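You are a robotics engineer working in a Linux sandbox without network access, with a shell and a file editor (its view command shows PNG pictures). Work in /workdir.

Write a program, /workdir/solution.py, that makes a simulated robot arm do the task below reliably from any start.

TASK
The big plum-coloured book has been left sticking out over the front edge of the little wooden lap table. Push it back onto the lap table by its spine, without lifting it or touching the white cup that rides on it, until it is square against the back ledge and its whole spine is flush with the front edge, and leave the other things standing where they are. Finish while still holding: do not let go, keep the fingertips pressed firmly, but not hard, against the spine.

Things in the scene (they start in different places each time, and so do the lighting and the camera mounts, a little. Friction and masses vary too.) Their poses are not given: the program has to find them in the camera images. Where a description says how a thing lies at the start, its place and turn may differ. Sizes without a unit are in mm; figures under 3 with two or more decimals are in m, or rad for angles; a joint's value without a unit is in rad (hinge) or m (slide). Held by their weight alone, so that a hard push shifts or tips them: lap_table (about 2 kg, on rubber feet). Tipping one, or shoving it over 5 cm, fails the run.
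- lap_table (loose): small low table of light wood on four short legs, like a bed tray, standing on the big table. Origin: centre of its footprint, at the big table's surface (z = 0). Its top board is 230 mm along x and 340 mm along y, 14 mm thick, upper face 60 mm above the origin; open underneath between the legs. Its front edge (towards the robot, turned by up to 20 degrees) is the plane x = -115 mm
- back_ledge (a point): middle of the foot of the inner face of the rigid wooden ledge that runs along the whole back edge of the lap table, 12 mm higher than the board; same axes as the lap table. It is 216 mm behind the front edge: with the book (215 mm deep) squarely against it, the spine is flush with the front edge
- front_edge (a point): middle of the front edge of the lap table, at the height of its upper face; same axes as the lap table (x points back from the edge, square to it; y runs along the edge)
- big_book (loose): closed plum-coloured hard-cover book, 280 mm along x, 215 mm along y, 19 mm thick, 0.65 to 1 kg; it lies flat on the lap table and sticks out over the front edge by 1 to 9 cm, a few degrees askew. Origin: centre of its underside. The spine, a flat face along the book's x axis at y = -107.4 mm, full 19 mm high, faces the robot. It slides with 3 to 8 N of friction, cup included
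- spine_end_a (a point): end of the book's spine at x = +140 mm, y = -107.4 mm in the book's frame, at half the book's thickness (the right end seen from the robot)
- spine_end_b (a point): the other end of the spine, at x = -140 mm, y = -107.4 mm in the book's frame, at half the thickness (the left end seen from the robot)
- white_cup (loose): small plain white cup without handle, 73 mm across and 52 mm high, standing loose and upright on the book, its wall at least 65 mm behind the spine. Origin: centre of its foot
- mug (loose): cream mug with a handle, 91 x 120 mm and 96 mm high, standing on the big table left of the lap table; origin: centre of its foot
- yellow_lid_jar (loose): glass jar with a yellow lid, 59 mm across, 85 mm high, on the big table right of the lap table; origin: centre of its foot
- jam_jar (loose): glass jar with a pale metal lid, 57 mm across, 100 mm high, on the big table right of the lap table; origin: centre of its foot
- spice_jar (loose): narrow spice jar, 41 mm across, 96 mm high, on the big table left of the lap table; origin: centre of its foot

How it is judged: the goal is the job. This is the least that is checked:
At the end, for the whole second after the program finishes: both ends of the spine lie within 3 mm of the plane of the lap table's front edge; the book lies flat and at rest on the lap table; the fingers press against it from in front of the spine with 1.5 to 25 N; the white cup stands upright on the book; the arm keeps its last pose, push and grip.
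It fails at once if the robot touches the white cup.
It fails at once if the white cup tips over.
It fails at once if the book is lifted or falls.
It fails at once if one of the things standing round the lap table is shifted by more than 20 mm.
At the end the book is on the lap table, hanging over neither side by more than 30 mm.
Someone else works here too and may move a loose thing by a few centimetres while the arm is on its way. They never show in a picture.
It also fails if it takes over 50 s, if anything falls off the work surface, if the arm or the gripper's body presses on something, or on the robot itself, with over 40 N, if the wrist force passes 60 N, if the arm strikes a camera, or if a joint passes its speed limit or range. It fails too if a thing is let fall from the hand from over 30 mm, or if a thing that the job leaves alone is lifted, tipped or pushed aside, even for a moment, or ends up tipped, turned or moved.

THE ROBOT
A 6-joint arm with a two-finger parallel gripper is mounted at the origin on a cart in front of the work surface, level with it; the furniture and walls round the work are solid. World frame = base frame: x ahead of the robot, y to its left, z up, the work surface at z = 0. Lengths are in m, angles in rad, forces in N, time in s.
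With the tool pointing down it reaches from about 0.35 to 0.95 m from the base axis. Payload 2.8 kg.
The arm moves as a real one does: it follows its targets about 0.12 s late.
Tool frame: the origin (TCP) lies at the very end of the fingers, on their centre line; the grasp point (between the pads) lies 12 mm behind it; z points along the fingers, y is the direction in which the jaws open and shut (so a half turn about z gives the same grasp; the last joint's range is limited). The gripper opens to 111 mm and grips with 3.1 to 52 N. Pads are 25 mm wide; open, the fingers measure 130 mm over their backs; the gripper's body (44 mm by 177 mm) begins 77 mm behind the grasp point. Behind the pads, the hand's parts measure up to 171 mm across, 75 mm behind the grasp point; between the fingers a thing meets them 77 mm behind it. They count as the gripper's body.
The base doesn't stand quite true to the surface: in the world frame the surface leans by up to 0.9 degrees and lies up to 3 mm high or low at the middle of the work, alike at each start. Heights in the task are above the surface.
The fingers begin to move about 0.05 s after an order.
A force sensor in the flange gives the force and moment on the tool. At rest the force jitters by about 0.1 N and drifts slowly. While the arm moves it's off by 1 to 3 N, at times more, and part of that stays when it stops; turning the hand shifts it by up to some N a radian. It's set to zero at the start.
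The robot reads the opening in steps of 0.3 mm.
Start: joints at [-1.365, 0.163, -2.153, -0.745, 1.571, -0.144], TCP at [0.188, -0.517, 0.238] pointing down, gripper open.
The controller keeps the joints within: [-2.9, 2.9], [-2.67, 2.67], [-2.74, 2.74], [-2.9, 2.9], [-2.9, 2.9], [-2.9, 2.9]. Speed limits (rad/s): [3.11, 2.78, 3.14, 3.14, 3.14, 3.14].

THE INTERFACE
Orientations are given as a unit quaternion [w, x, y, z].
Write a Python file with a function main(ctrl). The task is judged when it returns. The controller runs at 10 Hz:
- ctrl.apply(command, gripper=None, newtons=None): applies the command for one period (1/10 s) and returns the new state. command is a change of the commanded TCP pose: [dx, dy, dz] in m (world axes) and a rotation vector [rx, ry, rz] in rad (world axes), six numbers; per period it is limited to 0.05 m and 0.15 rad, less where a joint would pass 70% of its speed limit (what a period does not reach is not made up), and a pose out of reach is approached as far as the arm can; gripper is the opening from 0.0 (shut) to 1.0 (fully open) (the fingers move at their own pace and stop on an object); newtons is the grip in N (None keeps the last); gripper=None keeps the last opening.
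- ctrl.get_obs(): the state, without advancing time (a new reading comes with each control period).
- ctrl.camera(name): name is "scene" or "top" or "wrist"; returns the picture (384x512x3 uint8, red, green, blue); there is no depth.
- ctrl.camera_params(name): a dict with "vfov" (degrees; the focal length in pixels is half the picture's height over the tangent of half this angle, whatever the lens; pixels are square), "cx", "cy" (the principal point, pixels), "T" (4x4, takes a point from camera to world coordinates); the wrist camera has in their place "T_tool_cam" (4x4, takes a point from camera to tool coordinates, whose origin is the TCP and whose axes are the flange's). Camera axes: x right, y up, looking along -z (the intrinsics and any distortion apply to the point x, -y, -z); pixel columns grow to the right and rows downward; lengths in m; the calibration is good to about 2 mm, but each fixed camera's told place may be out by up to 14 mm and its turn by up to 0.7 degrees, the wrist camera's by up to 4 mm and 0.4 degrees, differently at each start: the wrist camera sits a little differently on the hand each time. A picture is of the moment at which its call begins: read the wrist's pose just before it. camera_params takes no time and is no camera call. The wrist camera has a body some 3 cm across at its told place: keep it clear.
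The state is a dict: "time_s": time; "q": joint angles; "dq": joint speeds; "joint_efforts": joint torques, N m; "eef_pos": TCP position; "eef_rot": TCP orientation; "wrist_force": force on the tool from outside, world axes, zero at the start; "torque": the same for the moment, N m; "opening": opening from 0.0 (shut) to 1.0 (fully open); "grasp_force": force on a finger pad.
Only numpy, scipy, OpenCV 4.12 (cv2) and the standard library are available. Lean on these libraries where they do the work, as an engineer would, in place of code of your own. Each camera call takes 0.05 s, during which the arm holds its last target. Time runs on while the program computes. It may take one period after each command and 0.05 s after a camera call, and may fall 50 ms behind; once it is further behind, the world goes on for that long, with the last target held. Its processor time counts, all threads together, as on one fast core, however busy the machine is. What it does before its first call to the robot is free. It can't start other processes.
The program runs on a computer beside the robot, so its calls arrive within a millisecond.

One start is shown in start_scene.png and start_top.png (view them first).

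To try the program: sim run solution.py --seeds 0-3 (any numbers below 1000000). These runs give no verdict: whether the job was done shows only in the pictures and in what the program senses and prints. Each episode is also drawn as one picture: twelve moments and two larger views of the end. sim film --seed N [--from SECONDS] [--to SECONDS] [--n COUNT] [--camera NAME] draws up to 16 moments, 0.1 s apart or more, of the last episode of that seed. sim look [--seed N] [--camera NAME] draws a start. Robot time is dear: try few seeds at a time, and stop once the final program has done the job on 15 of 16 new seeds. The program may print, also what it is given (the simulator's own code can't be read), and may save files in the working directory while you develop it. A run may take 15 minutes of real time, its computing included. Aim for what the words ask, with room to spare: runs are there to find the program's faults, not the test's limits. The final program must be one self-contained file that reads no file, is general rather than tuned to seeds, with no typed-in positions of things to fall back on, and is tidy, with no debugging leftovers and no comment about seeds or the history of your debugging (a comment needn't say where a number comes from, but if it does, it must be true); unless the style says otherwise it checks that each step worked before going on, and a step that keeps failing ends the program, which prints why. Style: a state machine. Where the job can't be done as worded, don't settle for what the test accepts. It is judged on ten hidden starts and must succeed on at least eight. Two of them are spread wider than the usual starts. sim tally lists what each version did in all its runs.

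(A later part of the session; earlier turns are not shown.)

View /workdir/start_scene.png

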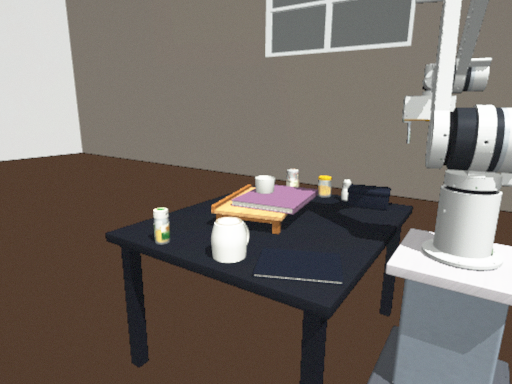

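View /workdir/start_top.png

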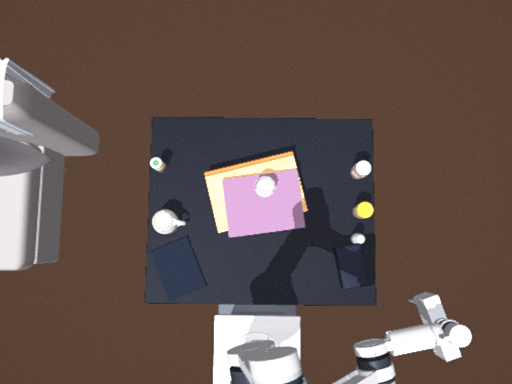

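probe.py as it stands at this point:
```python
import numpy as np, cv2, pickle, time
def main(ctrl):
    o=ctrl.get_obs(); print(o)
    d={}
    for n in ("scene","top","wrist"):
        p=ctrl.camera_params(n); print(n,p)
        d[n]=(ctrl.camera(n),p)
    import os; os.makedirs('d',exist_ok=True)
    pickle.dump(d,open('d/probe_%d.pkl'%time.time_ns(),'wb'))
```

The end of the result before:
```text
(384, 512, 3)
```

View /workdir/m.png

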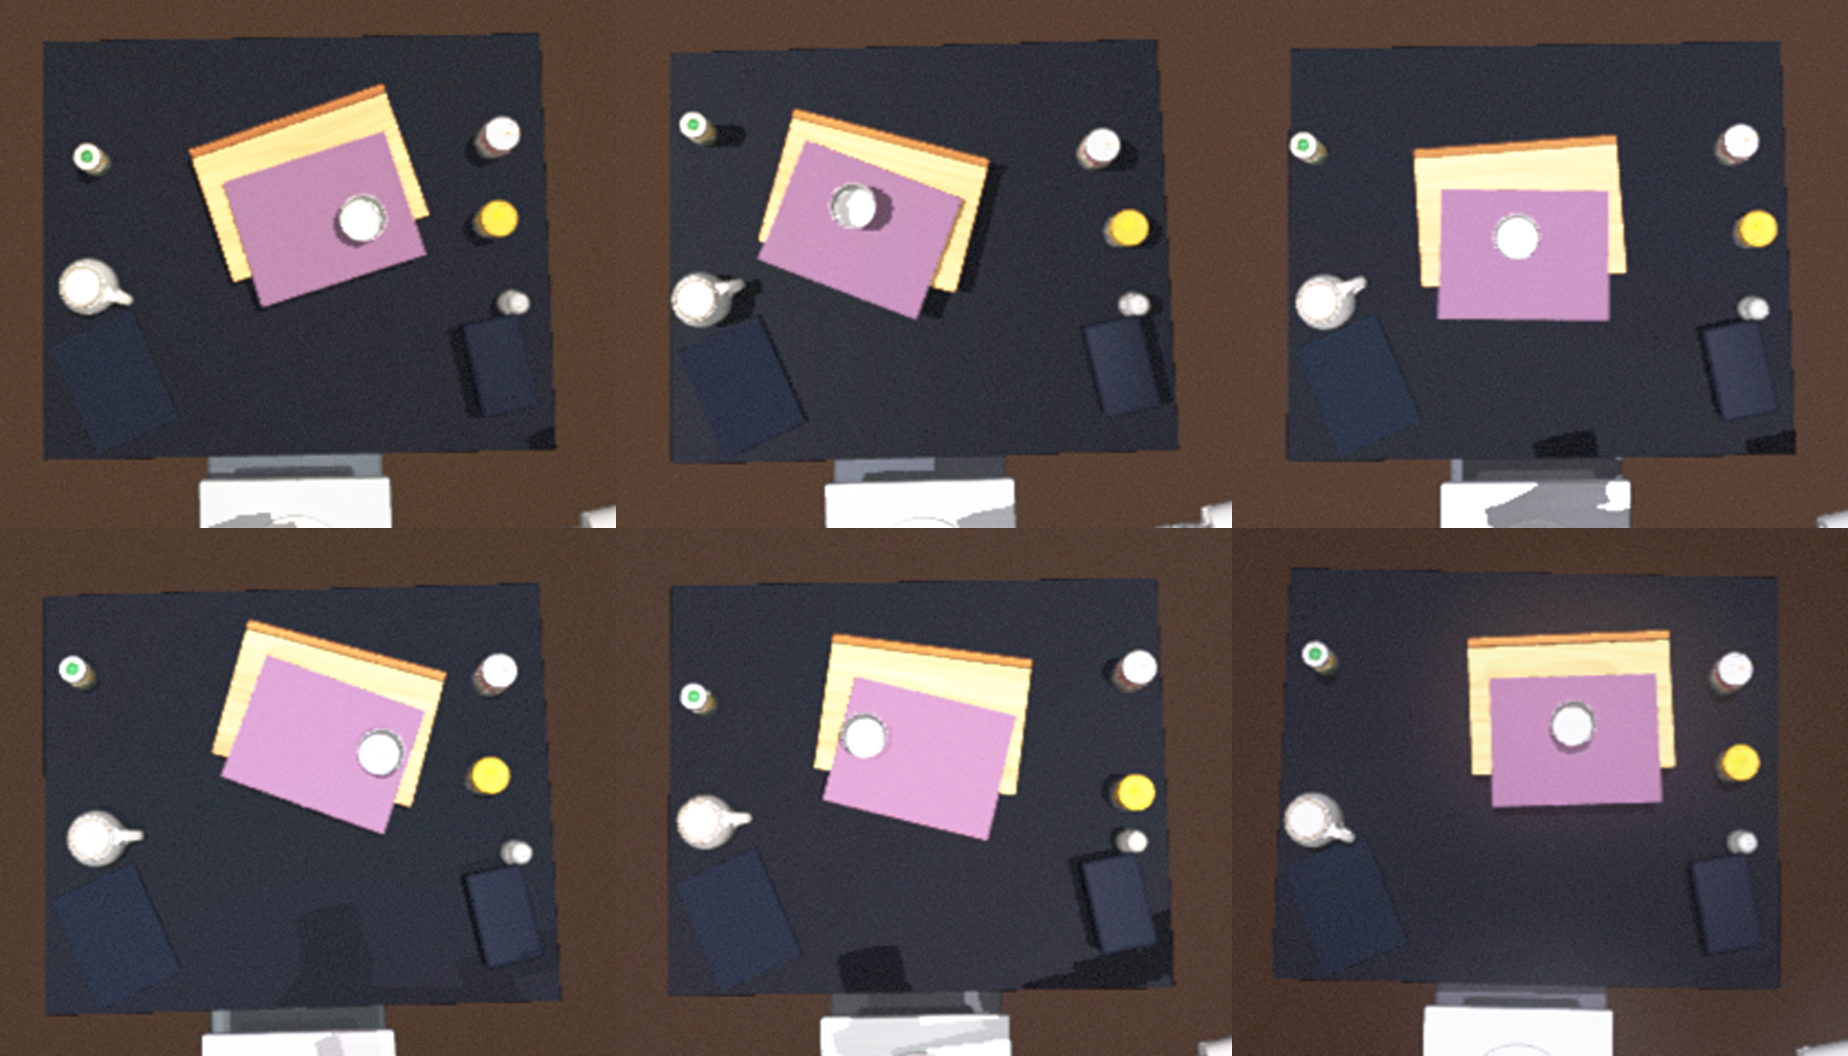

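```bash
cd /workdir; cat > probe.py <<'E'
import numpy as np, cv2, pickle, time
from scipy.spatial.transform import Rotation as R
def rot(o): return R.from_quat(o['eef_rot'],scalar_first=True)
def tool(yaw,tilt): return R.from_euler('ZY',[yaw,-tilt])*R.from_euler('x',np.pi)
def main(ctrl):
    o=ctrl.get_obs(); st=dict(p=o['eef_pos'].copy(),r=rot(o)); shots=[]
    def shot(tag):
        for n in ("top","wrist","scene"):
            o=ctrl.get_obs(); shots.append((tag,n,ctrl.camera(n),ctrl.camera_params(n),o))
        print(tag,o['time_s'],o['q'].round(2),o['eef_pos'].round(4),st['p'].round(4),o['wrist_force'].round(2),(rot(o)*st['r'].inv()).magnitude())
    def go(p,r,v=.25):
        p0,r0=st['p'],st['r']; dr=(r*r0.inv()).as_rotvec()
        n=int(max(np.linalg.norm(p-p0)/v,np.linalg.norm(dr)/.7)*15)+2
        s=np.linspace(0,1,n+1); s=s*s*(3-2*s)
        for d in np.diff(s): ctrl.apply(np.r_[(p-p0)*d,dr*d])
        for _ in range(4): ctrl.apply(np.zeros(6))
        st['p'],st['r']=np.array(p),r
    shot('start')
    im=shots[0][2]; P=shots[0][3]
    h=cv2.cvtColor(im,cv2.COLOR_RGB2HSV); m=cv2.inRange(h,(135,35,60),(172,255,255))
    c=max(cv2.findContours(m,0,1)[0],key=cv2.contourArea)[:,0]
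    f=192/np.tan(np.radians(P['vfov']/2)); d=np.c_[(c[:,0]-P['cx'])/f,-(c[:,1]-P['cy'])/f,-np.ones(len(c))]@P['T'][:3,:3].T
    w=P['T'][:3,3]+d*((.079-P['T'][2,3])/d[:,2:]); (x,y),sz,a=cv2.minAreaRect(w[:,:2].astype('f4')*1000); a=np.radians((a+45)%90-45)
    print(x,y,sz,a); c=np.array([x,y,0])/1000; u=np.array([np.cos(a),np.sin(a),0]); Z=np.array([0,0,1.])
    go(c-u*.11+Z*.30,tool(a,.3)); shot('hover')
    go(c-u*.16+Z*.18,tool(a,.35)); shot('mid')
    go(c-u*.16+Z*.07,tool(a,.35)); shot('low')
    pickle.dump(shots,open('d/p1.pkl','wb'))
E
sim run probe.py --seeds 2; python3 -c "
import pickle,cv2,numpy as np
S=pickle.load(open('d/p1.pkl','rb'))[3:]
cv2.imwrite('m.png',np.vstack([np.hstack([s[2] for s in S[i:i+3]]) for i in (0,3,6)])[...,::-1])"
```

View /workdir/m.png

```text
seed 2: ran (9.3 s)
  peaks (forces smoothed over 0.04 s; joint_speed as a share of its limit): {'wrist_N': 1.11, 'joint_speed': 0.38}
  printed:
    start 0.1 [-1.37  0.16 -2.15 -0.74  1.57 -0.14] [ 0.1884 -0.5163  0.2378] [ 0.1884 -0.5162  0.2378] [ 0.08 -0.08 -0.26] 1.5490812228358148e-05
    588.8895874023438 93.8223876953125 (289.740234375, 218.6365966796875) -0.39475384363777477
    hover 5.15 [ 0.19 -0.04 -2.39 -1.03  1.41  0.56] [0.4874 0.1356 0.3007] [0.4873 0.1361 0.3   ] [0.06 0.65 0.06] 0.0017235281782062375
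    mid 6.6 [ 0.27  0.37 -2.65 -1.73  1.36  0.64] [0.4418 0.1551 0.1806] [0.4412 0.1554 0.18  ] [-0.64  0.6   0.04] 0.001890626423120354
    low 7.95 [ 0.27  0.92 -2.63 -2.25  1.36  0.64] [0.4411 0.1549 0.0712] [0.4412 0.1554 0.07  ] [-0.54  0.86  0.34] 0.0017982323137235947
seed 2 drawn, picture: /workdir/pics/film_2_2.png
1 run
```

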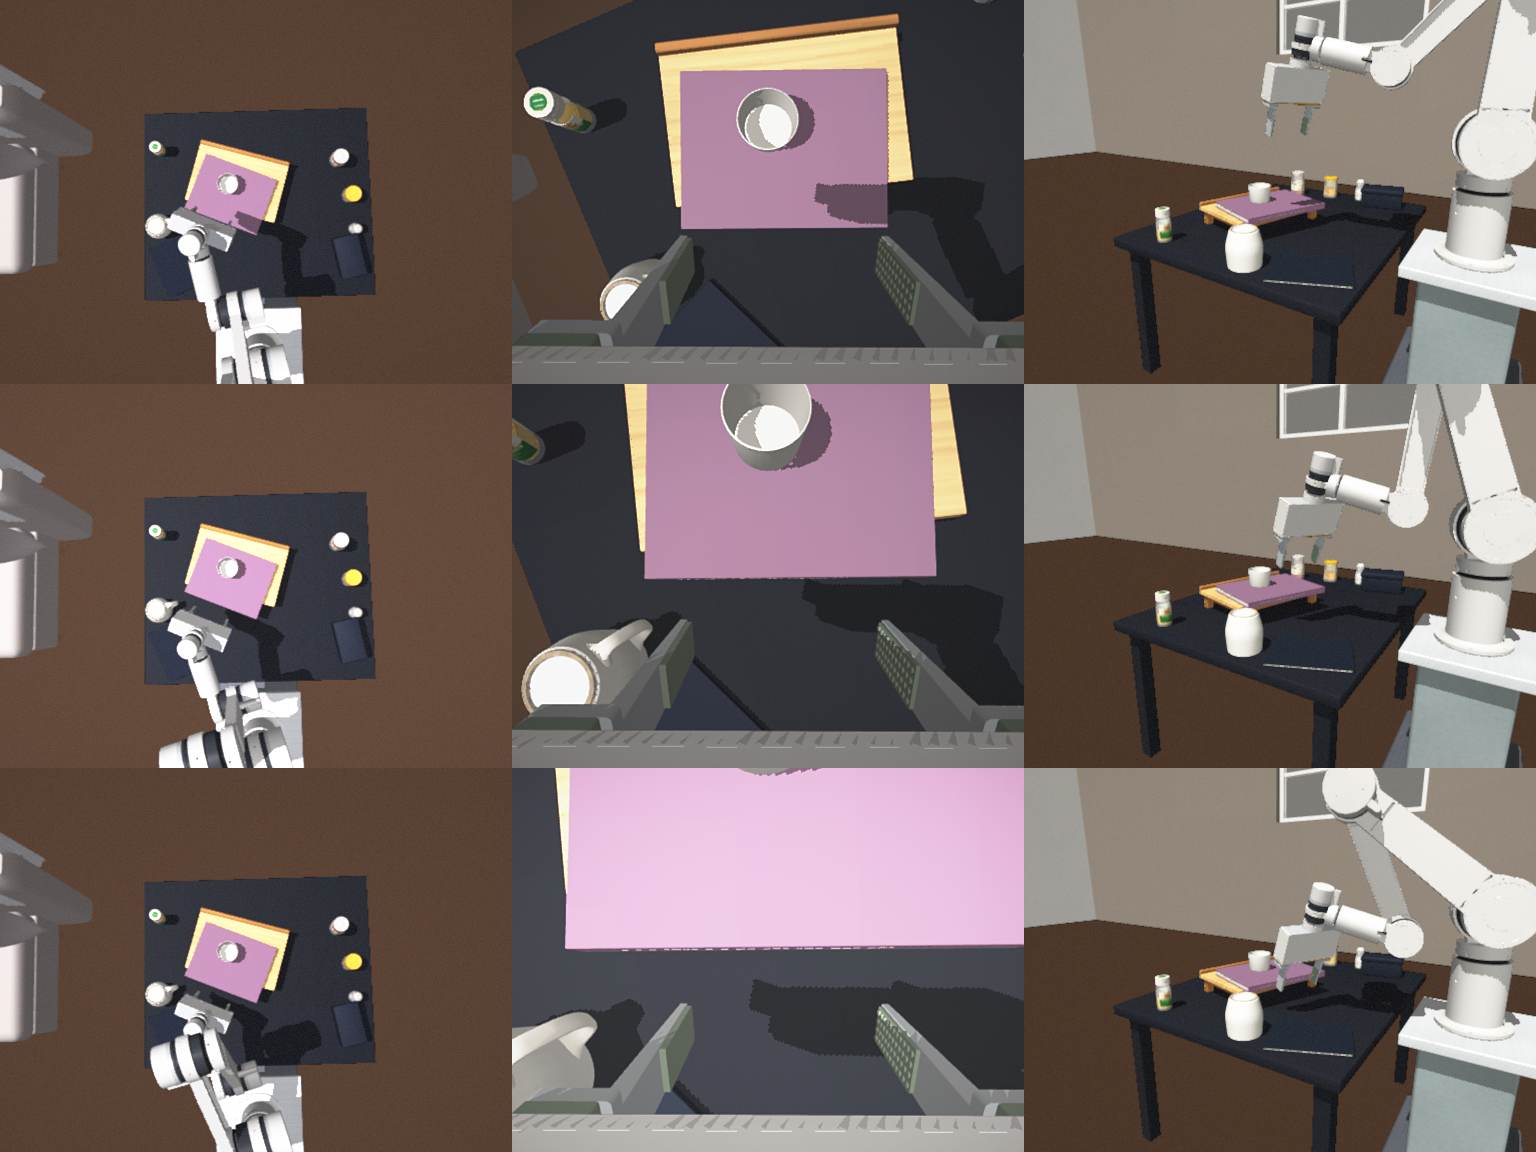

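```bash
cd /workdir; cat > kin.py <<'E'
import pickle,numpy as np
from scipy.optimize import least_squares
from scipy.spatial.transform import Rotation as R
S=pickle.load(open('d/p1.pkl','rb'))[::3]
def fk(q,k):
    h,l1,l2,d,t,oy,ox=k
    r=R.from_euler('z',q[0]); p=r.apply([ox,oy,h])
    p=p+(r*R.from_euler('y',q[1]*s1)).apply([0,0,l1])
    p=p+(r*R.from_euler('y',(q[1]-q[2])*s1)).apply([0,0,l2])
    r4=r*R.from_euler('y',(q[1]-q[2]+q[3])*s1)
    return p+r4.apply([0,0,d])
s1=1
def res(k):
    return np.concatenate([fk(s[4]['q'],k)+R.from_quat(s[4]['eef_rot'],scalar_first=True).apply([0,0,k[4]])-s[4]['eef_pos'] for s in S])
r=least_squares(res,[.2,.4,.4,.15,.3,0,0]);print(r.x.round(4),np.abs(r.fun).max())
k=r.x
def ik(p,yaw,tilt):
    Rt=R.from_euler('ZY',[yaw,-tilt])*R.from_euler('x',np.pi); z=Rt.apply([0,0,1]); w=p-z*k[4]
    def f(q):
        a=(R.from_euler('z',q[0])*R.from_euler('y',q[1]-q[2]+q[3])).apply([0,0,1])
        return np.r_[fk(q,k)-w,a@z]
    return least_squares(f,[0,.5,-2.5,-1.5]).x
for x in (.33,.36,.39,.42,.45):
  for z in (.07,.18,.3):
    print(x,z,[ik(np.array([x,0,z]),0,t)[1:].round(2).tolist() for t in (0,.1,.2,.3)])
E
python3 kin.py; python3 -c "
import pickle,cv2,numpy as np
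S=pickle.load(open('d/p1.pkl','rb'))
cv2.imwrite('m.png',cv2.resize(S[11][2][80:300,150:480,::-1],None,fx=4,fy=4,interpolation=cv2.INTER_CUBIC))"
```

View /workdir/m.png

```text
[ 0.2974  0.4162  0.3506  0.2192  0.2319  0.0791 -0.    ] 7.265117396570986e-10
0.33 0.07 [[0.76, -2.94, -2.13], [1.24, -3.02, -2.78], [2.57, -3.21, -4.41], [3.14, -3.25, -5.11]]
0.33 0.18 [[-0.23, -2.78, -0.98], [-0.17, -2.87, -1.23], [0.03, -2.98, -1.64], [0.75, -3.14, -2.61]]
0.33 0.3 [[-0.59, -2.48, -0.32], [-0.65, -2.57, -0.44], [-0.7, -2.65, -0.57], [-0.74, -2.74, -0.72]]
0.36 0.07 [[0.63, -2.84, -1.9], [0.91, -2.91, -2.34], [1.27, -2.95, -2.84], [3.09, -3.33, -5.14]]
0.36 0.18 [[-0.13, -2.71, -1.02], [-0.06, -2.81, -1.27], [0.09, -2.9, -1.62], [0.46, -3.01, -2.19]]
0.36 0.3 [[-0.48, -2.44, -0.4], [-0.52, -2.53, -0.53], [-0.56, -2.62, -0.68], [-0.57, -2.71, -0.86]]
0.39 0.07 [[0.57, -2.75, -1.75], [0.77, -2.81, -2.11], [1.02, -2.86, -2.5], [1.29, -2.87, -2.88]]
0.39 0.18 [[-0.04, -2.64, -1.03], [0.02, -2.74, -1.28], [0.14, -2.82, -1.58], [0.37, -2.91, -2.0]]
0.39 0.3 [[-0.38, -2.4, -0.45], [-0.41, -2.49, -0.6], [-0.43, -2.58, -0.77], [-0.43, -2.67, -0.96]]
0.42 0.07 [[0.55, -2.66, -1.64], [0.7, -2.72, -1.95], [0.89, -2.77, -2.28], [1.1, -2.79, -2.61]]
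0.42 0.18 [[0.03, -2.57, -1.03], [0.08, -2.66, -1.27], [0.18, -2.74, -1.55], [0.35, -2.82, -1.89]]
0.42 0.3 [[-0.28, -2.34, -0.49], [-0.31, -2.44, -0.65], [-0.32, -2.53, -0.83], [-0.31, -2.62, -1.03]]
0.45 0.07 [[0.55, -2.57, -1.55], [0.66, -2.64, -1.83], [0.81, -2.68, -2.12], [0.99, -2.71, -2.42]]
0.45 0.18 [[0.1, -2.5, -1.02], [0.14, -2.58, -1.25], [0.22, -2.66, -1.51], [0.35, -2.73, -1.81]]
0.45 0.3 [[-0.2, -2.28, -0.52], [-0.22, -2.38, -0.69], [-0.23, -2.47, -0.87], [-0.21, -2.56, -1.07]]
```

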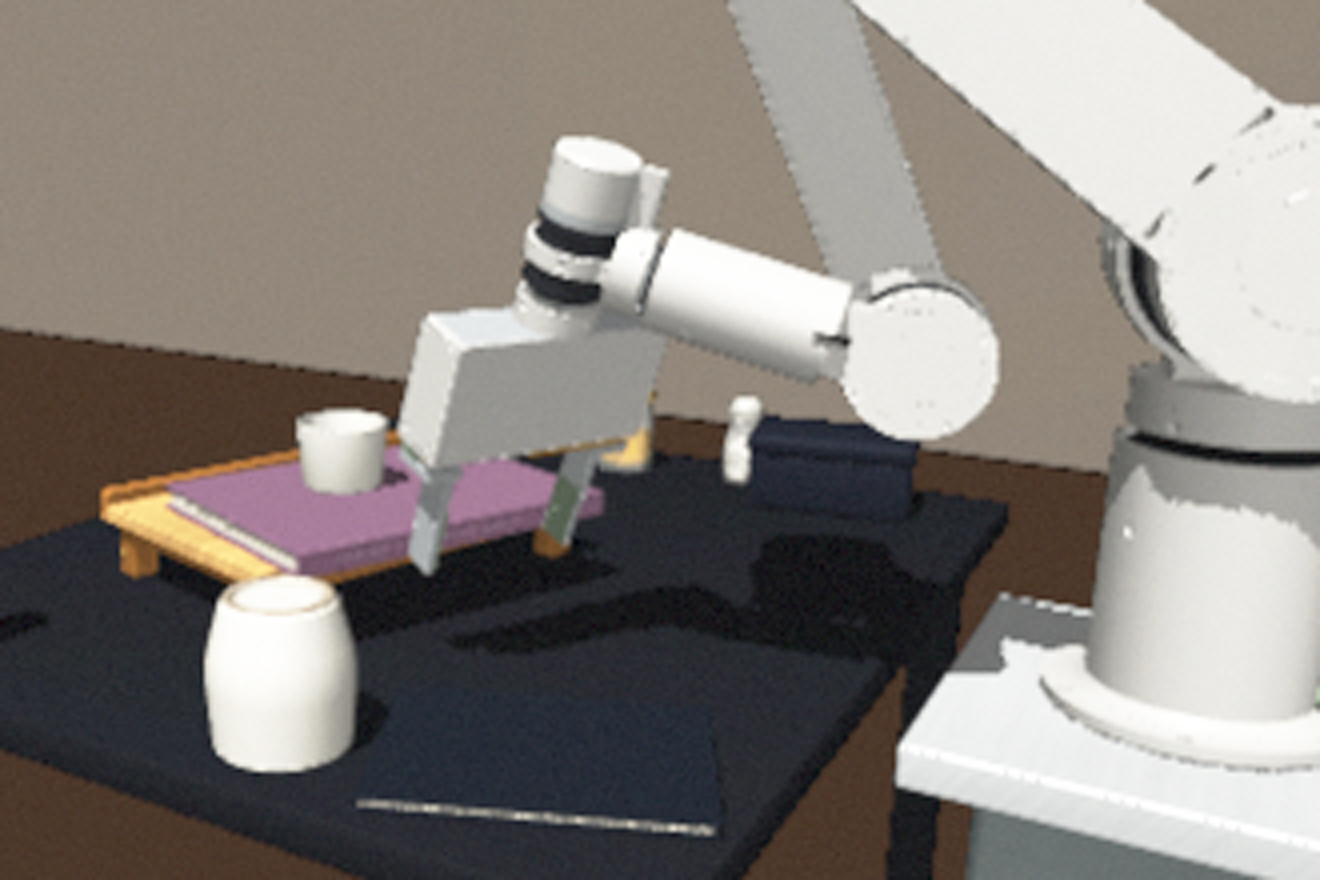

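```bash
cd /workdir; for s in $(seq 7 30); do sim look --seed $s --camera top >/dev/null; done; python3 -c "
import cv2,numpy as np
I=[cv2.imread(f'pics/look_{i}.png')[100:310,135:390] for i in range(7,31)]
for k,i in enumerate(I):
    h=cv2.cvtColor(i,cv2.COLOR_BGR2HSV); m=cv2.erode(cv2.inRange(h,(130,25,60),(175,255,255)),np.ones((5,5)))>0; w=cv2.erode(cv2.inRange(h,(8,50,140),(35,255,255)),np.ones((3,3)))>0
    print(k+7,np.percentile(h[m],[1,50,99],axis=0).T.astype(int).tolist(),np.percentile(h[w],[1,50,99],axis=0).T.astype(int).tolist(),np.median(h[15:30,80:180],axis=(0,1)))
cv2.imwrite('m.png',cv2.resize(np.vstack([np.hstack(I[k:k+6]) for k in range(0,24,6)]),None,fx=1.25,fy=1.25))"
```

View /workdir/m.png

```text
7 [[152, 153, 154], [58, 62, 66], [224, 227, 229]] [[14, 28, 30], [51, 70, 170], [222, 255, 255]] [114.  55.  64.]
8 [[159, 161, 162], [66, 70, 74], [217, 223, 226]] [[15, 28, 30], [53, 66, 171], [210, 254, 255]] [117.  48.  58.]
9 [[154, 156, 158], [62, 67, 71], [161, 197, 202]] [[13, 23, 29], [73, 89, 169], [163, 254, 255]] [116.  50.  54.]
10 [[135, 158, 172], [28, 66, 72], [64, 212, 218]] [[14, 25, 30], [58, 78, 161], [226, 255, 255]] [128.  38.  60.]
11 [[153, 155, 157], [61, 66, 70], [123, 194, 199]] [[13, 24, 28], [58, 79, 175], [160, 255, 255]] [114.  53.  63.]
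12 [[151, 152, 154], [60, 63, 68], [216, 219, 223]] [[13, 25, 30], [53, 73, 163], [213, 255, 255]] [114.  56.  62.]
13 [[139, 156, 171], [28, 61, 65], [66, 209, 215]] [[14, 25, 29], [61, 80, 165], [208, 255, 255]] [150.  33.  65.]
14 [[155, 157, 158], [64, 68, 72], [212, 216, 220]] [[14, 25, 30], [61, 78, 169], [227, 255, 255]] [113.  53.  60.]
15 [[135, 155, 158], [31, 59, 66], [75, 232, 235]] [[14, 26, 30], [51, 66, 160], [224, 255, 255]] [150.  26.  69.]
16 [[154, 155, 157], [63, 67, 71], [202, 207, 212]] [[13, 26, 29], [66, 84, 167], [191, 254, 255]] [114.  58.  57.]
17 [[141, 163, 171], [30, 71, 75], [63, 206, 211]] [[12, 24, 28], [74, 93, 181], [181, 254, 255]] [143.  28.  58.]
18 [[155, 157, 158], [62, 66, 70], [210, 215, 219]] [[15, 25, 29], [60, 83, 173], [223, 254, 255]] [113.  54.  62.]
19 [[136, 156, 167], [30, 66, 71], [64, 213, 219]] [[14, 23, 30], [60, 82, 163], [222, 254, 255]] [126.  46.  60.]
20 [[153, 155, 157], [59, 64, 69], [112, 205, 209]] [[13, 22, 27], [75, 94, 165], [164, 252, 255]] [113.  53.  62.]
21 [[135, 153, 171], [28, 62, 67], [67, 220, 225]] [[12, 25, 30], [51, 67, 166], [210, 255, 255]] [145.  36.  70.]
22 [[154, 155, 156], [59, 63, 69], [226, 236, 238]] [[14, 18, 30], [119, 141, 175], [214, 255, 255]] [114.  54.  66.]
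23 [[157, 159, 161], [64, 70, 74], [147, 218, 222]] [[14, 25, 30], [73, 104, 170], [174, 254, 255]] [112.  45.  63.]
24 [[153, 155, 158], [63, 67, 72], [185, 207, 211]] [[14, 28, 30], [57, 78, 164], [170, 250, 254]] [118.  60.  56.]
25 [[150, 159, 173], [29, 68, 74], [65, 196, 208]] [[13, 24, 27], [55, 78, 174], [171, 255, 255]] [158.  31.  65.]
26 [[149, 152, 153], [57, 62, 67], [212, 217, 221]] [[15, 26, 30], [53, 75, 163], [222, 255, 255]] [122.  46.  63.]
27 [[153, 155, 156], [60, 64, 69], [187, 219, 221]] [[13, 27, 30], [55, 73, 166], [207, 255, 255]] [115.  50.  62.]
28 [[148, 151, 153], [60, 64, 68], [185, 198, 202]] [[13, 24, 29], [58, 83, 163], [161, 253, 255]] [118.  60.  58.]
29 [[156, 158, 159], [64, 68, 72], [207, 211, 215]] [[14, 24, 29], [61, 78, 170], [217, 255, 255]] [111.  50.  57.]
30 [[151, 153, 156], [60, 65, 70], [123, 210, 215]] [[14, 25, 30], [65, 85, 164], [182, 254, 255]] [123.  44.  65.]
```

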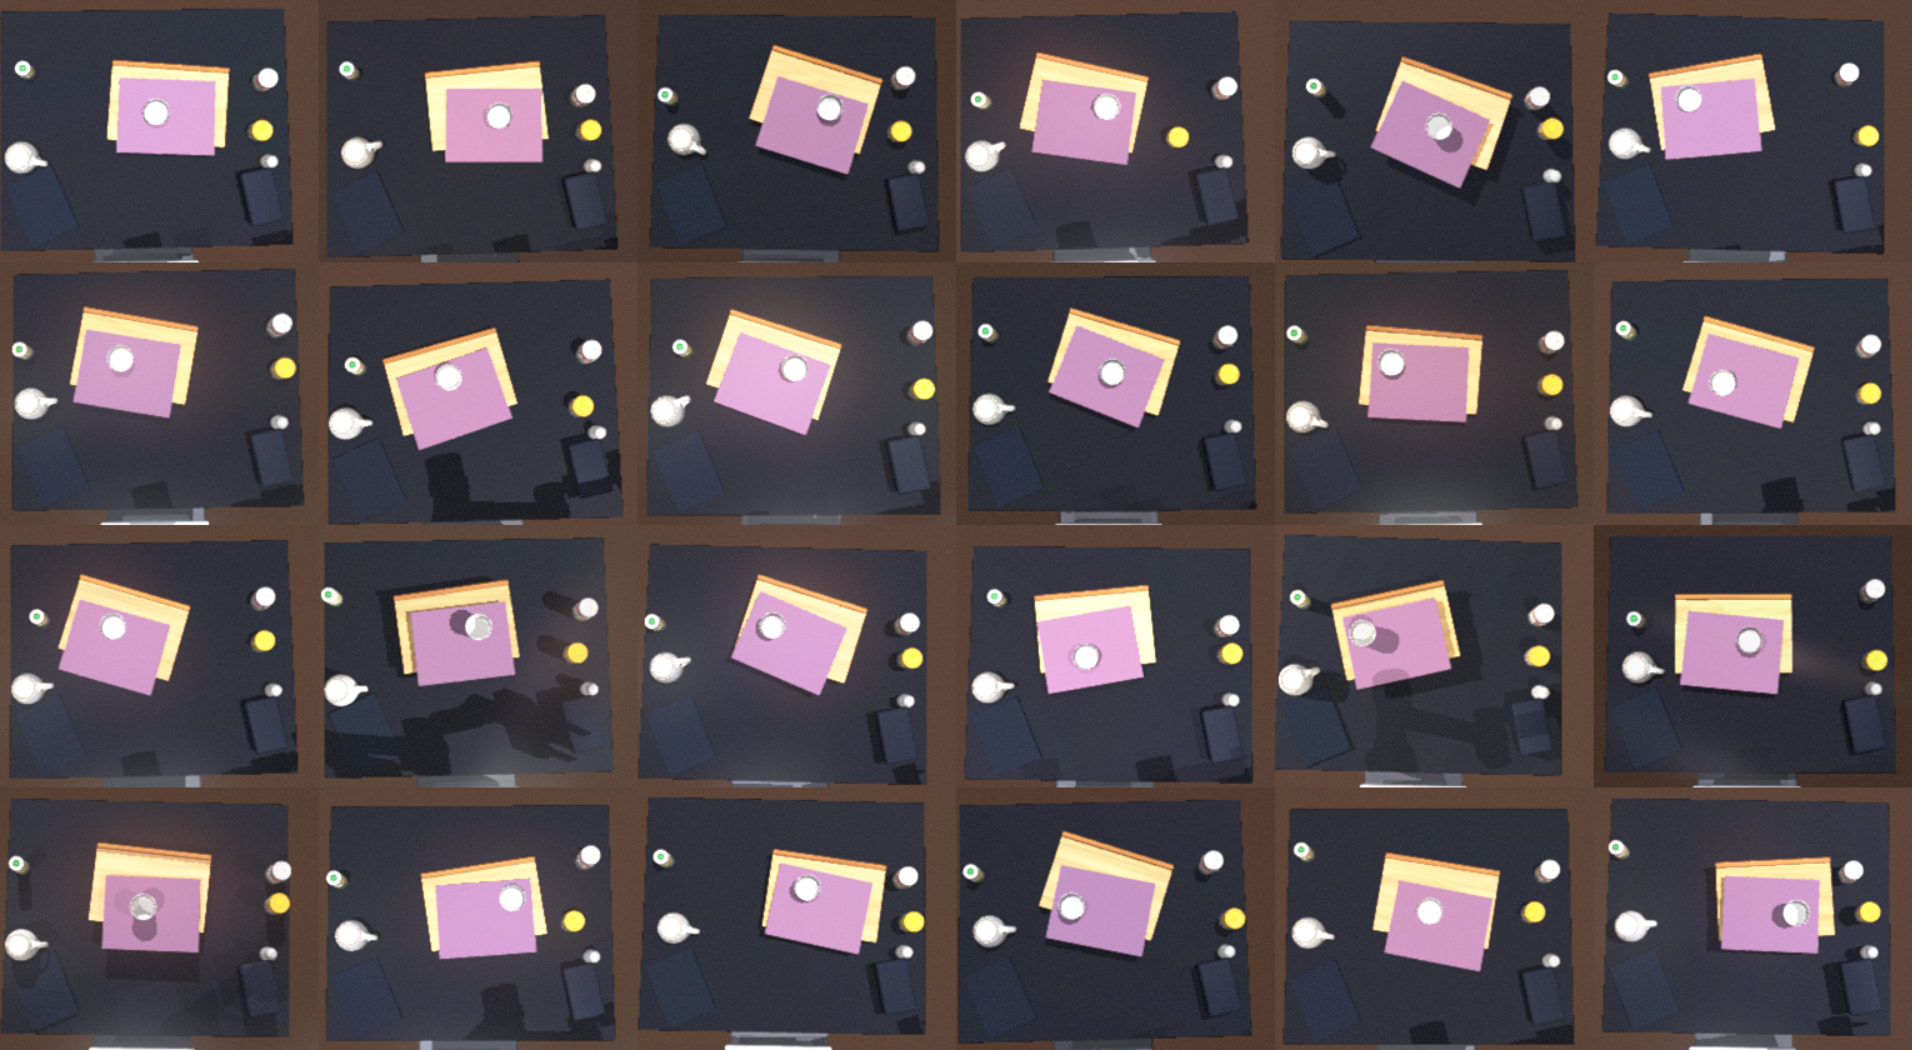

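```bash
cd /workdir; cat > solution.py <<'E'
"""Push the plum book home on the lap table and keep the fingertips pressed on its spine.

The top camera finds the book and the lap table roughly and the wrist camera measures them.
The two open fingers then steer the book square and push it until the ledge stops it.

A planar pose is an array (x, y, yaw). The book's and the lap table's poses are those of their
centres, with x pointing from the spine or the front edge towards the back.
"""
from collections import namedtuple

import cv2
import numpy as np
from scipy.optimize import least_squares
from scipy.spatial.transform import Rotation

PERIOD = 0.1

# The things, in m.
BOOK_HALF = np.array([0.1074, 0.140])
BOARD_HALF = np.array([0.115, 0.170])
BOARD_TOP, LEDGE_TOP, BOOK_TOP = 0.060, 0.072, 0.079
LEDGE_X = 0.101                         # inner face of the ledge, in the lap table's frame
HOME_X = LEDGE_X - BOOK_HALF[0]         # the book's centre when it is against the ledge
SIDE_ROOM = BOARD_HALF[1] - BOOK_HALF[1]
MAX_OVERHANG = 0.030
MAX_SURFACE_ERROR = 0.005

# The robot, in m and rad.
SHOULDER_Z, SHOULDER_SIDE = 0.2974, 0.0791
UPPER_ARM, FOREARM, WRIST_LINK, TOOL_LENGTH = 0.4162, 0.3506, 0.2192, 0.2319
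MAX_ELBOW = 2.68
FULL_OPENING, FINGER_THICKNESS, FINGER_HALF_WIDTH = 0.111, 0.010, 0.0125

# The motion. Tilt is the angle by which the fingers point forward from straight down.
LOOK_Z, LOOK_TILT, LOOK_BACK = 0.33, 0.30, 0.04
CLEAR_Z = BOOK_TOP + 0.020
PUSH_Z, PUSH_TILT, MIN_TILT = (BOARD_TOP + BOOK_TOP) / 2, 0.15, -0.35
STANDOFF = 0.020
TRAVEL_SPEED, LOWER_SPEED, PUSH_SPEED, CREEP_SPEED = 0.25, 0.04, 0.02, 0.004
TURN_SPEED = 0.7
CREEP_ZONE = 0.008                      # either side of where the ledge is expected
TURN_RADIUS = 0.22                      # a curve gentle enough to keep both fingers on the spine
MAX_DRIFT = 0.2                         # sideways travel per forward travel

# Forces, in N.
BUMP_FORCE, JAM_FORCE = 8.0, 15.0
HOLD_FORCE, HOLD_BAND = 12.0, 1.0

# Checks, in m and s.
MOVED_TOLERANCE, FLUSH_TOLERANCE = 0.005, 0.003
MAX_SETBACKS, LAST_RETRY_TIME, DEADLINE = 5, 32.0, 47.0


class Setback(Exception):
    """A step did not work; the job may be taken up again from a safe height."""


# ---------------------------------------------------------------- planar geometry

def rot2(yaw):
    c, s = np.cos(yaw), np.sin(yaw)
    return np.array([[c, -s], [s, c]])


def place(pose, points):
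    """Points of a pose's frame, in the frame that the pose is given in."""
    return np.asarray(points) @ rot2(pose[2]).T + pose[:2]


def compose(frame, pose):
    return np.r_[place(frame, pose[:2]), frame[2] + pose[2]]


def relative(frame, pose):
    return np.r_[(pose[:2] - frame[:2]) @ rot2(frame[2]), pose[2] - frame[2]]


def corners(pose, half):
    return place(pose, half * [[1, 1], [1, -1], [-1, -1], [-1, 1]])


class Layout(namedtuple("Layout", "book table surface_z")):
    """Where one picture puts the book, the lap table and the surface under them."""

    @property
    def book_on_table(self):
        return relative(self.table, self.book)

    @property
    def spine_offsets(self):
        """How far the two ends of the spine stick out over the front edge."""
        return -BOARD_HALF[0] - corners(self.book_on_table, BOOK_HALF)[2:, 0]

    @property
    def side_overhang(self):
        return np.abs(corners(self.book_on_table, BOOK_HALF)[:, 1]).max() - BOARD_HALF[1]

    def shift_from(self, other):
        moves = np.vstack([corners(self.book, BOOK_HALF) - corners(other.book, BOOK_HALF),
                           corners(self.table, BOARD_HALF) - corners(other.table, BOARD_HALF)])
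        return np.linalg.norm(moves, axis=1).max()


# ---------------------------------------------------------------- vision

class View:
    """A picture, its camera, and its pixels sorted into book, wood and dark background."""

    def __init__(self, image, params, cam_to_world):
        self.image = image.astype(np.float32)
        self.focal = image.shape[0] / 2 / np.tan(np.radians(params["vfov"]) / 2)
        self.centre = np.array([params["cx"], params["cy"]])
        self.axes = cam_to_world[:3, :3] * [1, -1, -1]
        self.origin = cam_to_world[:3, 3]

        hsv = cv2.cvtColor(cv2.GaussianBlur(image, (3, 3), 0), cv2.COLOR_RGB2HSV)
        plum = cv2.inRange(hsv, (135, 25, 90), (175, 160, 255))
        if cv2.countNonZero(plum) < 500:
            raise Setback("the book is not in the picture")
        bright = 0.5 * float(np.median(hsv[..., 2][plum > 0]))
        self.plum = cv2.inRange(hsv, (135, 25, bright), (175, 160, 255))
        self.wood = cv2.inRange(hsv, (6, 20, 1.1 * bright), (38, 215, 255))
        self.dark = cv2.inRange(hsv, (0, 0, 0), (180, 255, 1.1 * bright))

    def project(self, xy, z):
        z = np.broadcast_to(z, xy.shape[:-1])[..., None]
        local = (np.concatenate([xy, z], axis=-1) - self.origin) @ self.axes
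        return self.centre + self.focal * local[..., :2] / local[..., 2:]

    def on_plane(self, pixels, z):
        rays = np.c_[(pixels - self.centre) / self.focal, np.ones(len(pixels))] @ self.axes.T
        return self.origin[:2] + rays[:, :2] * (z - self.origin[2]) / rays[:, 2:]

    def pixel_size(self, z):
        return (self.origin[2] - z) / self.focal


def sample(picture, pixels):
    return cv2.remap(picture, pixels.astype(np.float32), None, cv2.INTER_LINEAR)


def rough_book(view):
    """The book's pose from the rectangle round the largest plum patch."""
    mask = cv2.morphologyEx(view.plum, cv2.MORPH_OPEN, np.ones((5, 5), np.uint8))
    patches, _ = cv2.findContours(mask, cv2.RETR_EXTERNAL, cv2.CHAIN_APPROX_NONE)
    if not patches:
        raise Setback("the book is not in the picture")
    outline = view.on_plane(max(patches, key=cv2.contourArea)[:, 0], BOOK_TOP)
    centre, size, angle = cv2.minAreaRect(outline.astype(np.float32))
    yaw = np.radians(angle + (90 if size[0] > size[1] else 0))
    return np.r_[centre, (yaw + np.pi / 2) % np.pi - np.pi / 2]


def rough_table(view, book):
    """The lap table's pose from the long straight back of the wood round the book."""
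    patches, _ = cv2.findContours(view.wood, cv2.RETR_EXTERNAL, cv2.CHAIN_APPROX_NONE)
    outlines = [view.on_plane(patch[:, 0], LEDGE_TOP) for patch in patches]
    outlines = [o for o in outlines if np.linalg.norm(o - book[:2], axis=1).min() < 0.22]
    if not outlines:
        raise Setback("the lap table is not in the picture")
    outline = max(outlines, key=len)
    band = 2 * view.pixel_size(LEDGE_TOP)

    def points_along_back(yaw):
        depth = (outline @ rot2(yaw))[:, 0]
        return np.sum(depth > np.percentile(depth, 98) - band)

    yaw = max(book[2] + np.radians(np.arange(-25, 26)), key=points_along_back)
    depth, side = (outline @ rot2(yaw)).T
    back = np.percentile(depth, 95)
    ledge = side[depth > back - 0.012]
    centre = [back - BOARD_HALF[0], (ledge.min() + ledge.max()) / 2]
    return np.r_[rot2(yaw) @ centre, yaw]


def outline_model(half, edges):
    """Points, outward normals and heights along a rectangle's edges, given as (normal, height)."""
    along = np.linspace(-0.92, 0.92, 40)[:, None]
    points = [half * (np.array(n) + along * np.array(n[::-1])) for n, _ in edges]
    normals, heights = (np.repeat(column, len(along), axis=0) for column in zip(*edges))
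    return np.vstack(points), normals.astype(float), heights


BOOK_OUTLINE = outline_model(BOOK_HALF, [(n, BOOK_TOP) for n in ((1, 0), (-1, 0), (0, 1), (0, -1))])
TABLE_OUTLINE = outline_model(BOARD_HALF, [((1, 0), LEDGE_TOP), ((0, 1), BOARD_TOP), ((0, -1), BOARD_TOP)])


def find_edges(view, points, normals, heights, inside, outside, reach):
    """Search along each normal for the step from inside to outside: (found, offset in m)."""
    step, margin = view.pixel_size(BOOK_TOP) / 2, 4
    count = int(reach / step) + 2 * margin
    offsets = np.arange(-count, count + 1) * step
    pixels = view.project(points[:, None] + offsets[:, None] * normals[:, None], heights[:, None])
    colours = sample(view.image, pixels)
    is_step = ((sample(inside, pixels)[:, :-2 * margin] > 127)
               & (sample(outside, pixels)[:, 2 * margin:] > 127))
    slope = np.linalg.norm(colours[:, 2:] - colours[:, :-2], axis=2)
    peak = np.argmax(slope[:, margin - 1:1 - margin] * is_step, axis=1) + margin
    window = peak[:, None] + np.arange(-3, 4)
    weights = np.take_along_axis(slope, window - 1, axis=1) ** 2 + 1e-6
    return is_step.any(axis=1), np.average(offsets[window], weights=weights, axis=1)


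def fit_outline(view, name, outline, pose, inside, outside, surface_z=None):
    """Fit an outline to the picture's edges: (pose, surface height). A given height is kept."""
    points, normals, heights = outline
    scale = view.pixel_size(BOOK_TOP)
    free = 4 if surface_z is None else 3
    state = np.r_[pose, surface_z or 0.0]
    for reach in (0.015, 3 * scale):
        world, across = place(state, points), normals @ rot2(state[2]).T
        found, offsets = find_edges(view, world, across, heights + state[3], inside, outside, reach)
        if found.sum() < 30:
            raise Setback(f"too little of the {name}'s outline is visible")
        pixels = view.project(world + offsets[:, None] * across, heights + state[3])[found]

        def misfit(values):
            trial = np.r_[values, state[free:]]
            seen = view.on_plane(pixels, heights[found, None] + trial[3])
            local = (seen - trial[:2]) @ rot2(trial[2])
            return np.sum((local - points[found]) * normals[found], axis=1) / scale

        fit = least_squares(misfit, state[:free], loss="cauchy", f_scale=0.5, x_scale=0.01, max_nfev=15)
        state[:free] = fit.x
    support = np.abs(normals[found][np.abs(fit.fun) < 1.0]).sum(axis=0)
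    if support[0] < 20 or support[1] < 10:
        raise Setback(f"the {name}'s outline does not fit the picture")
    return state[:3], state[3]


def locate(view, measure_height=False):
    """Find the book and the lap table. From close by, the book's known size gives its height."""
    book, surface_z = fit_outline(view, "book", BOOK_OUTLINE, rough_book(view), view.plum, ~view.plum,
                                  None if measure_height else 0.0)
    table, _ = fit_outline(view, "lap table", TABLE_OUTLINE, rough_table(view, book), view.wood, view.dark,
                           surface_z)
    return Layout(book, table, surface_z)


def widest_free_opening(view, book):
    """The widest opening at which neither finger would come down on something before the spine."""
    blocked = ~(view.dark | view.plum | view.wood)
    depths = -BOOK_HALF[0] - np.linspace(0.010, STANDOFF + 2 * FINGER_HALF_WIDTH + 0.010, 12)
    for opening in (1.0, 0.8, 0.6, 0.4):
        half_width = opening * FULL_OPENING / 2 + FINGER_THICKNESS + 0.010
        grid = np.stack(np.meshgrid(depths, np.linspace(-half_width, half_width, 50)), axis=-1)
        if np.count_nonzero(sample(blocked, view.project(place(book, grid), PUSH_Z)) > 127) < 4:
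            return opening
    raise Setback("something stands where the fingers must come down")


# ---------------------------------------------------------------- the arm

def tool_rotation(yaw, tilt):
    return Rotation.from_euler("ZYX", [yaw, -tilt, np.pi])


def elbow_angle(position, rotation):
    """How far the elbow must fold for a tool pose."""
    axis = rotation.apply([0, 0, 1])
    wrist = position - TOOL_LENGTH * axis
    radius = np.sqrt(max(wrist[0] ** 2 + wrist[1] ** 2 - SHOULDER_SIDE ** 2, 1e-6))
    azimuth = np.arctan2(wrist[1], wrist[0]) - np.arctan2(SHOULDER_SIDE, radius)
    pitch = np.arctan2(axis[0] * np.cos(azimuth) + axis[1] * np.sin(azimuth), -axis[2])
    span = np.hypot(radius - WRIST_LINK * np.cos(pitch), wrist[2] - WRIST_LINK * np.sin(pitch) - SHOULDER_Z)
    return np.arccos(np.clip((span ** 2 - UPPER_ARM ** 2 - FOREARM ** 2) / (2 * UPPER_ARM * FOREARM), -1, 1))


def hand_pose(pose, z, tilt):
    """The tool pose that puts the fingertips' leading edge at a planar pose and height.

    Close to the base the tilt is given up as far as needed to keep the elbow off its limit.
    """
    def with_tilt(angle):
        rotation = tool_rotation(pose[2], angle)
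        return np.r_[pose[:2], z] - rotation.apply([FINGER_HALF_WIDTH, 0, 0]), rotation

    low, high = MIN_TILT, tilt
    if elbow_angle(*with_tilt(high)) <= MAX_ELBOW:
        return with_tilt(high)
    if elbow_angle(*with_tilt(low)) > MAX_ELBOW:
        raise Setback("the book is too close to the robot to be reached")
    for _ in range(10):
        middle = (low + high) / 2
        low, high = (middle, high) if elbow_angle(*with_tilt(middle)) <= MAX_ELBOW else (low, middle)
    return with_tilt(low)


class Arm:
    """Absolute tool targets on top of the controller's increments."""

    def __init__(self, ctrl):
        self.ctrl = ctrl
        self.obs = ctrl.get_obs()
        self.target = self.pose
        self.opening = 1.0
        self.force_zero = np.zeros(3)

    @property
    def pose(self):
        return np.array(self.obs["eef_pos"]), Rotation.from_quat(np.roll(self.obs["eef_rot"], -1))

    @property
    def force(self):
        return self.obs["wrist_force"] - self.force_zero

    def step(self, position, rotation):
        change = np.r_[position - self.target[0], (rotation * self.target[1].inv()).as_rotvec()]
        self.obs = self.ctrl.apply(change, gripper=self.opening)
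        self.target = position, rotation

    def wait(self, periods):
        """Hold still and return the mean force."""
        forces = []
        for _ in range(periods):
            self.step(*self.target)
            forces.append(self.force)
        return np.mean(forces, axis=0)

    def zero_force(self):
        self.force_zero = self.force_zero + self.wait(3)

    def move(self, position, rotation, speed=TRAVEL_SPEED, guarded=True):
        """Move in a straight line through free space and check the arrival."""
        start, start_rotation = self.target
        turn = (rotation * start_rotation.inv()).as_rotvec()
        duration = 1.5 * max(np.linalg.norm(position - start) / speed, np.linalg.norm(turn) / TURN_SPEED)
        for t in np.linspace(0, 1, int(duration / PERIOD) + 3)[1:]:
            share = t * t * (3 - 2 * t)
            self.step(start + share * (position - start), Rotation.from_rotvec(share * turn) * start_rotation)
            if guarded and np.linalg.norm(self.force) > BUMP_FORCE:
                self.step(*self.pose)
                raise Setback("the hand bumped into something")
        self.wait(3)
        if np.linalg.norm(self.pose[0] - position) > 0.005:
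            self.target = self.pose
            raise Setback("the arm did not reach its target")

    def view(self, camera):
        params = self.ctrl.camera_params(camera)
        self.obs = self.ctrl.get_obs()
        image = self.ctrl.camera(camera)
        if camera != "wrist":
            return View(image, params, np.asarray(params["T"]))
        tool = np.eye(4)
        tool[:3, 3], tool[:3, :3] = self.pose[0], self.pose[1].as_matrix()
        return View(image, params, tool @ params["T_tool_cam"])


# ---------------------------------------------------------------- the job

class PushPath:
    """The way of the spine's middle: turn the book square early, and keep it between the sides."""

    def __init__(self, layout):
        self.table = layout.table
        self.start = layout.book_on_table
        self.length = max(HOME_X - self.start[0], 1e-3)
        self.turn_length = np.clip(TURN_RADIUS * abs(self.start[2]), 1e-3, self.length)
        excess = self.start[1] - np.clip(self.start[1], -0.8 * SIDE_ROOM, 0.8 * SIDE_ROOM)
        self.drift = np.clip(-excess, -MAX_DRIFT * self.length, MAX_DRIFT * self.length)

    def at(self, advance):
        """The pose of the spine's middle once the book's centre has advanced so far."""
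        side = self.start[1] + self.drift * np.clip(advance / self.length, 0, 1)
        yaw = self.start[2] * (1 - np.clip(advance / self.turn_length, 0, 1))
        book = compose(self.table, np.array([self.start[0] + advance, side, yaw]))
        return compose(book, np.array([-BOOK_HALF[0], 0, 0]))


class Job:
    """The state machine. Each state does one step, checks it and returns the next state."""

    def __init__(self, ctrl):
        self.arm = Arm(ctrl)
        self.overhead = None            # layout seen by the top camera
        self.layout = None              # layout measured by the wrist camera
        self.path = None
        self.advance = 0.0              # the fingertips' place along the path
        self.at_spine = False           # whether the fingers are down in front of the spine

    def run(self):
        state, setbacks = self.survey, 0
        while state is not None:
            try:
                state = state()
            except Setback as reason:
                setbacks += 1
                print(f"{state.__name__}: {reason}")
                if setbacks > MAX_SETBACKS or self.arm.obs["time_s"] > LAST_RETRY_TIME:
                    print("giving up: no tries or no time left, the job is not confirmed done")
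                    return
                state = self.withdraw

    def spine_pose(self, advance, z=PUSH_Z):
        """The tool pose at a place along the path."""
        # The measured height and the nominal one are about equally uncertain, so they are averaged.
        surface_z = np.clip(self.layout.surface_z / 2, -MAX_SURFACE_ERROR, MAX_SURFACE_ERROR)
        return hand_pose(self.path.at(advance), z + surface_z, PUSH_TILT)

    def go_forward(self, distance):
        if self.arm.obs["time_s"] > DEADLINE:
            raise Setback("time has run out")
        self.advance += distance
        self.arm.step(*self.spine_pose(self.advance))

    def pressure(self, force):
        """The part of a wrist force that presses the book towards the ledge."""
        return -force[:2] @ rot2(self.layout.table[2])[:, 0]

    def check_nothing_moved(self):
        shift = locate(self.arm.view("top")).shift_from(self.overhead)
        if shift > MOVED_TOLERANCE:
            raise Setback(f"the book or the lap table has been moved by {shift * 1000:.0f} mm")

    def survey(self):
        self.overhead = locate(self.arm.view("top"))
        return self.measure

    def measure(self):
        over_book = compose(self.overhead.book, np.array([-LOOK_BACK, 0, 0]))
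        self.arm.opening = 1.0
        self.arm.move(*hand_pose(over_book, LOOK_Z, LOOK_TILT))
        view = self.arm.view("wrist")
        self.layout = locate(view, measure_height=True)
        self.path = PushPath(self.layout)
        self.arm.opening = widest_free_opening(view, self.layout.book)
        return self.approach

    def approach(self):
        self.advance = -STANDOFF
        self.arm.move(*self.spine_pose(self.advance, CLEAR_Z + 0.08))
        self.check_nothing_moved()
        self.arm.move(*self.spine_pose(self.advance, CLEAR_Z), speed=TRAVEL_SPEED / 2)
        self.check_nothing_moved()
        return self.lower

    def lower(self):
        self.at_spine = True
        self.arm.move(*self.spine_pose(self.advance), speed=LOWER_SPEED)
        self.check_nothing_moved()
        self.arm.zero_force()
        return self.push

    def push(self):
        while self.advance < self.path.length - CREEP_ZONE:
            self.go_forward(PUSH_SPEED * PERIOD)
            if np.linalg.norm(self.arm.force) > JAM_FORCE:
                raise Setback("the book stuck before it reached the ledge")
        return self.seat

    def seat(self):
        while self.pressure(self.arm.force) < HOLD_FORCE - 3:
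            if self.advance > self.path.length + 2 * CREEP_ZONE:
                raise Setback("the ledge was not felt where it was seen")
            self.go_forward(CREEP_SPEED * PERIOD)
        return self.press

    def press(self):
        for _ in range(40):
            error = HOLD_FORCE - self.pressure(self.arm.wait(2))
            if abs(error) < HOLD_BAND:
                return self.verify
            self.go_forward(np.clip(error * 5e-5, -5e-4, 5e-4))
        raise Setback("the pressure on the spine does not settle")

    def verify(self):
        seen = locate(self.arm.view("top"))
        pressure = self.pressure(self.arm.wait(5))
        if np.abs(seen.spine_offsets).max() > FLUSH_TOLERANCE:
            raise Setback(f"the spine's ends stick out by {np.round(seen.spine_offsets * 1000, 1)} mm")
        print(f"done: spine ends out by {np.round(seen.spine_offsets * 1000, 1)} mm, "
              f"side overhang {seen.side_overhang * 1000:.0f} mm, holding with {pressure:.1f} N")
        return None

    def withdraw(self):
        if self.at_spine:
            self.at_spine = False
            self.arm.move(*self.spine_pose(max(self.advance - STANDOFF, -STANDOFF)), guarded=False)
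        position, rotation = self.arm.target
        if position[2] < CLEAR_Z + 0.08:
            self.arm.move(np.r_[position[:2], CLEAR_Z + 0.08], rotation, guarded=False)
        self.arm.wait(2)
        return self.survey


def main(ctrl):
    cv2.setNumThreads(1)
    Job(ctrl).run()
E
cat > off.py <<'E'
import pickle,time,cv2,numpy as np,solution as s
from scipy.spatial.transform import Rotation as R
np.set_printoptions(precision=4,suppress=True,linewidth=200)
def mk(n,im,P,o):
    if n=='wrist':
        T=np.eye(4);T[:3,3]=o['eef_pos'];T[:3,:3]=R.from_quat(o['eef_rot'],scalar_first=True).as_matrix();T=T@P['T_tool_cam']
    else:T=P['T']
    return s.View(im,P,T)
if __name__=='__main__':
  S=pickle.load(open('d/p1.pkl','rb'))
  for tag,n,im,P,o in S:
    if n=='scene' or (n=='wrist' and tag!='hover'):continue
    t=time.time();v=mk(n,im,P,o);L=s.locate(v,n=='wrist');print(tag,n,L,L.book_on_table,time.time()-t,s.elbow_angle(o['eef_pos'],R.from_quat(o['eef_rot'],scalar_first=True)),o['q'][2])
    if n=='wrist':print(s.widest_free_opening(v,L.book))
  P=S[0][3]
  for i in range(1,31):
    try:
        L=s.locate(s.View(cv2.imread(f'pics/look_{i}.png')[...,::-1].copy(),P,P['T']));print(i,L.table,L.book_on_table,L.spine_offsets,np.linalg.norm(s.place(L.book,[-.1074,0])).round(3))
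    except s.Setback as e:print(i,e)
E
python3 off.py
```

```text
start top Layout(book=array([ 0.5903,  0.0921, -0.3916]), table=array([ 0.6406,  0.0671, -0.2884]), surface_z=np.float64(0.0)) [-0.0553  0.0097 -0.1032] 0.026134490966796875 2.1538959022946447 -2.1538133177889636
hover top Layout(book=array([ 0.5908,  0.0919, -0.3937]), table=array([ 0.6416,  0.0704, -0.2886]), surface_z=np.float64(0.0)) [-0.0549  0.0062 -0.1051] 0.020938634872436523 2.3853079844908547 -2.385245058785903
hover wrist Layout(book=array([ 0.5744,  0.0866, -0.3859]), table=array([ 0.6222,  0.0636, -0.2748]), surface_z=np.float64(0.002962200256472252)) [-0.0523  0.0091 -0.111 ] 0.02631378173828125 2.385280521555707 -2.385217592178296
1.0
mid top Layout(book=array([ 0.59  ,  0.0919, -0.393 ]), table=array([ 0.642 ,  0.0706, -0.2889]), surface_z=np.float64(0.0)) [-0.0559  0.0056 -0.1041] 0.02001047134399414 2.6463741660094984 -2.6462720566971942
low top Layout(book=array([ 0.5903,  0.0921, -0.3918]), table=array([ 0.6406,  0.067 , -0.2884]), surface_z=np.float64(0.0)) [-0.0554  0.0098 -0.1034] 0.017932653427124023 2.6276585157656585 -2.6274995468068822
1 [ 0.6693 -0.0124  0.3038] [-0.0725 -0.0098 -0.0199] [0.0677 0.0621] 0.505
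2 [ 0.6406  0.0671 -0.2884] [-0.0553  0.0097 -0.1032] [0.0616 0.0327] 0.509
3 [0.6216 0.0171 0.0421] [-0.0766 -0.     -0.0833] [0.0802 0.0569] 0.438
4 [ 0.6666 -0.0486 -0.2968] [-0.0587 -0.0088 -0.0802] [0.062  0.0396] 0.508
5 [ 0.6622 -0.0158 -0.1633] [-0.0766 -0.0042 -0.1077] [0.0835 0.0533] 0.483
6 [ 0.6809 -0.0706  0.0091] [-0.0668 -0.0021 -0.0112] [0.0608 0.0576] 0.512
7 [ 0.633  -0.0463 -0.0989] [-0.0455 -0.0037  0.0366] [0.0327 0.0429] 0.482
8 [ 0.6238 -0.0466  0.0726] [-0.0622 -0.0172 -0.1018] [0.0683 0.0398] 0.46
9 [ 0.6433 -0.0814 -0.3405] [-0.0795 -0.0141  0.0091] [0.0706 0.0732] 0.463
10 [ 0.6368  0.0692 -0.251 ] [-0.0585 -0.0148  0.0845] [0.0387 0.0623] 0.479
11 [ 0.606  -0.0499 -0.3689] [-0.0776  0.0142 -0.0918] [0.0824 0.0567] 0.444
12 [0.6403 0.0985 0.1464] [-0.0523  0.0112 -0.0868] [0.0564 0.0321] 0.489
13 [ 0.6674  0.0533 -0.2047] [-0.0617  0.0061  0.0077] [0.053  0.0551] 0.511
14 [0.5881 0.0662 0.2485] [-0.0578 -0.0044  0.0522] [0.0428 0.0574] 0.431
15 [ 0.6387  0.0376 -0.3416] [-0.0609 -0.0069 -0.0411] [0.059  0.0475] 0.488
16 [ 0.6454 -0.0202 -0.3236] [-0.0505  0.0061 -0.0836] [0.0542 0.0308] 0.503
17 [ 0.6242  0.0203 -0.1174] [-0.0448 -0.0005  0.0376] [0.0318 0.0423] 0.474
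18 [ 0.6228 -0.0115 -0.3134] [-0.0399  0.0028  0.0177] [0.0298 0.0348] 0.484
19 [ 0.6375  0.0793 -0.3177] [-0.0665  0.0091  0.0093] [0.0576 0.0602] 0.495
20 [0.6395 0.0426 0.1161] [-0.0573 -0.0127 -0.027 ] [0.0534 0.0458] 0.477
21 [ 0.6303 -0.0382 -0.3417] [-0.0537  0.021  -0.0936] [0.0588 0.0326] 0.491
22 [0.6313 0.0365 0.0644] [-0.061   0.0209  0.0807] [0.0418 0.0644] 0.464
23 [0.6306 0.09   0.1841] [-0.042   0.0059  0.0024] [0.034  0.0347] 0.488
24 [ 0.619   0.0381 -0.0274] [-0.0597  0.0001 -0.1015] [0.0657 0.0373] 0.456
25 [ 0.6426  0.0009 -0.1429] [-0.0791 -0.0121  0.0714] [0.0613 0.0812] 0.455
26 [ 0.5926 -0.0376  0.1224] [-0.0464 -0.     -0.08  ] [0.0496 0.0273] 0.442
27 [ 0.6141 -0.1068 -0.1765] [-0.0416  0.0126 -0.0699] [0.0435 0.024 ] 0.475
28 [ 0.6511  0.005  -0.3355] [-0.0799 -0.0093  0.0956] [0.0584 0.0852] 0.471
29 [ 0.6038 -0.0281 -0.1942] [-0.0751 -0.0217 -0.0297] [0.0716 0.0632] 0.421
30 [ 0.6058 -0.0897  0.0167] [-0.0478  0.0164 -0.0906] [0.0525 0.0271] 0.455
```

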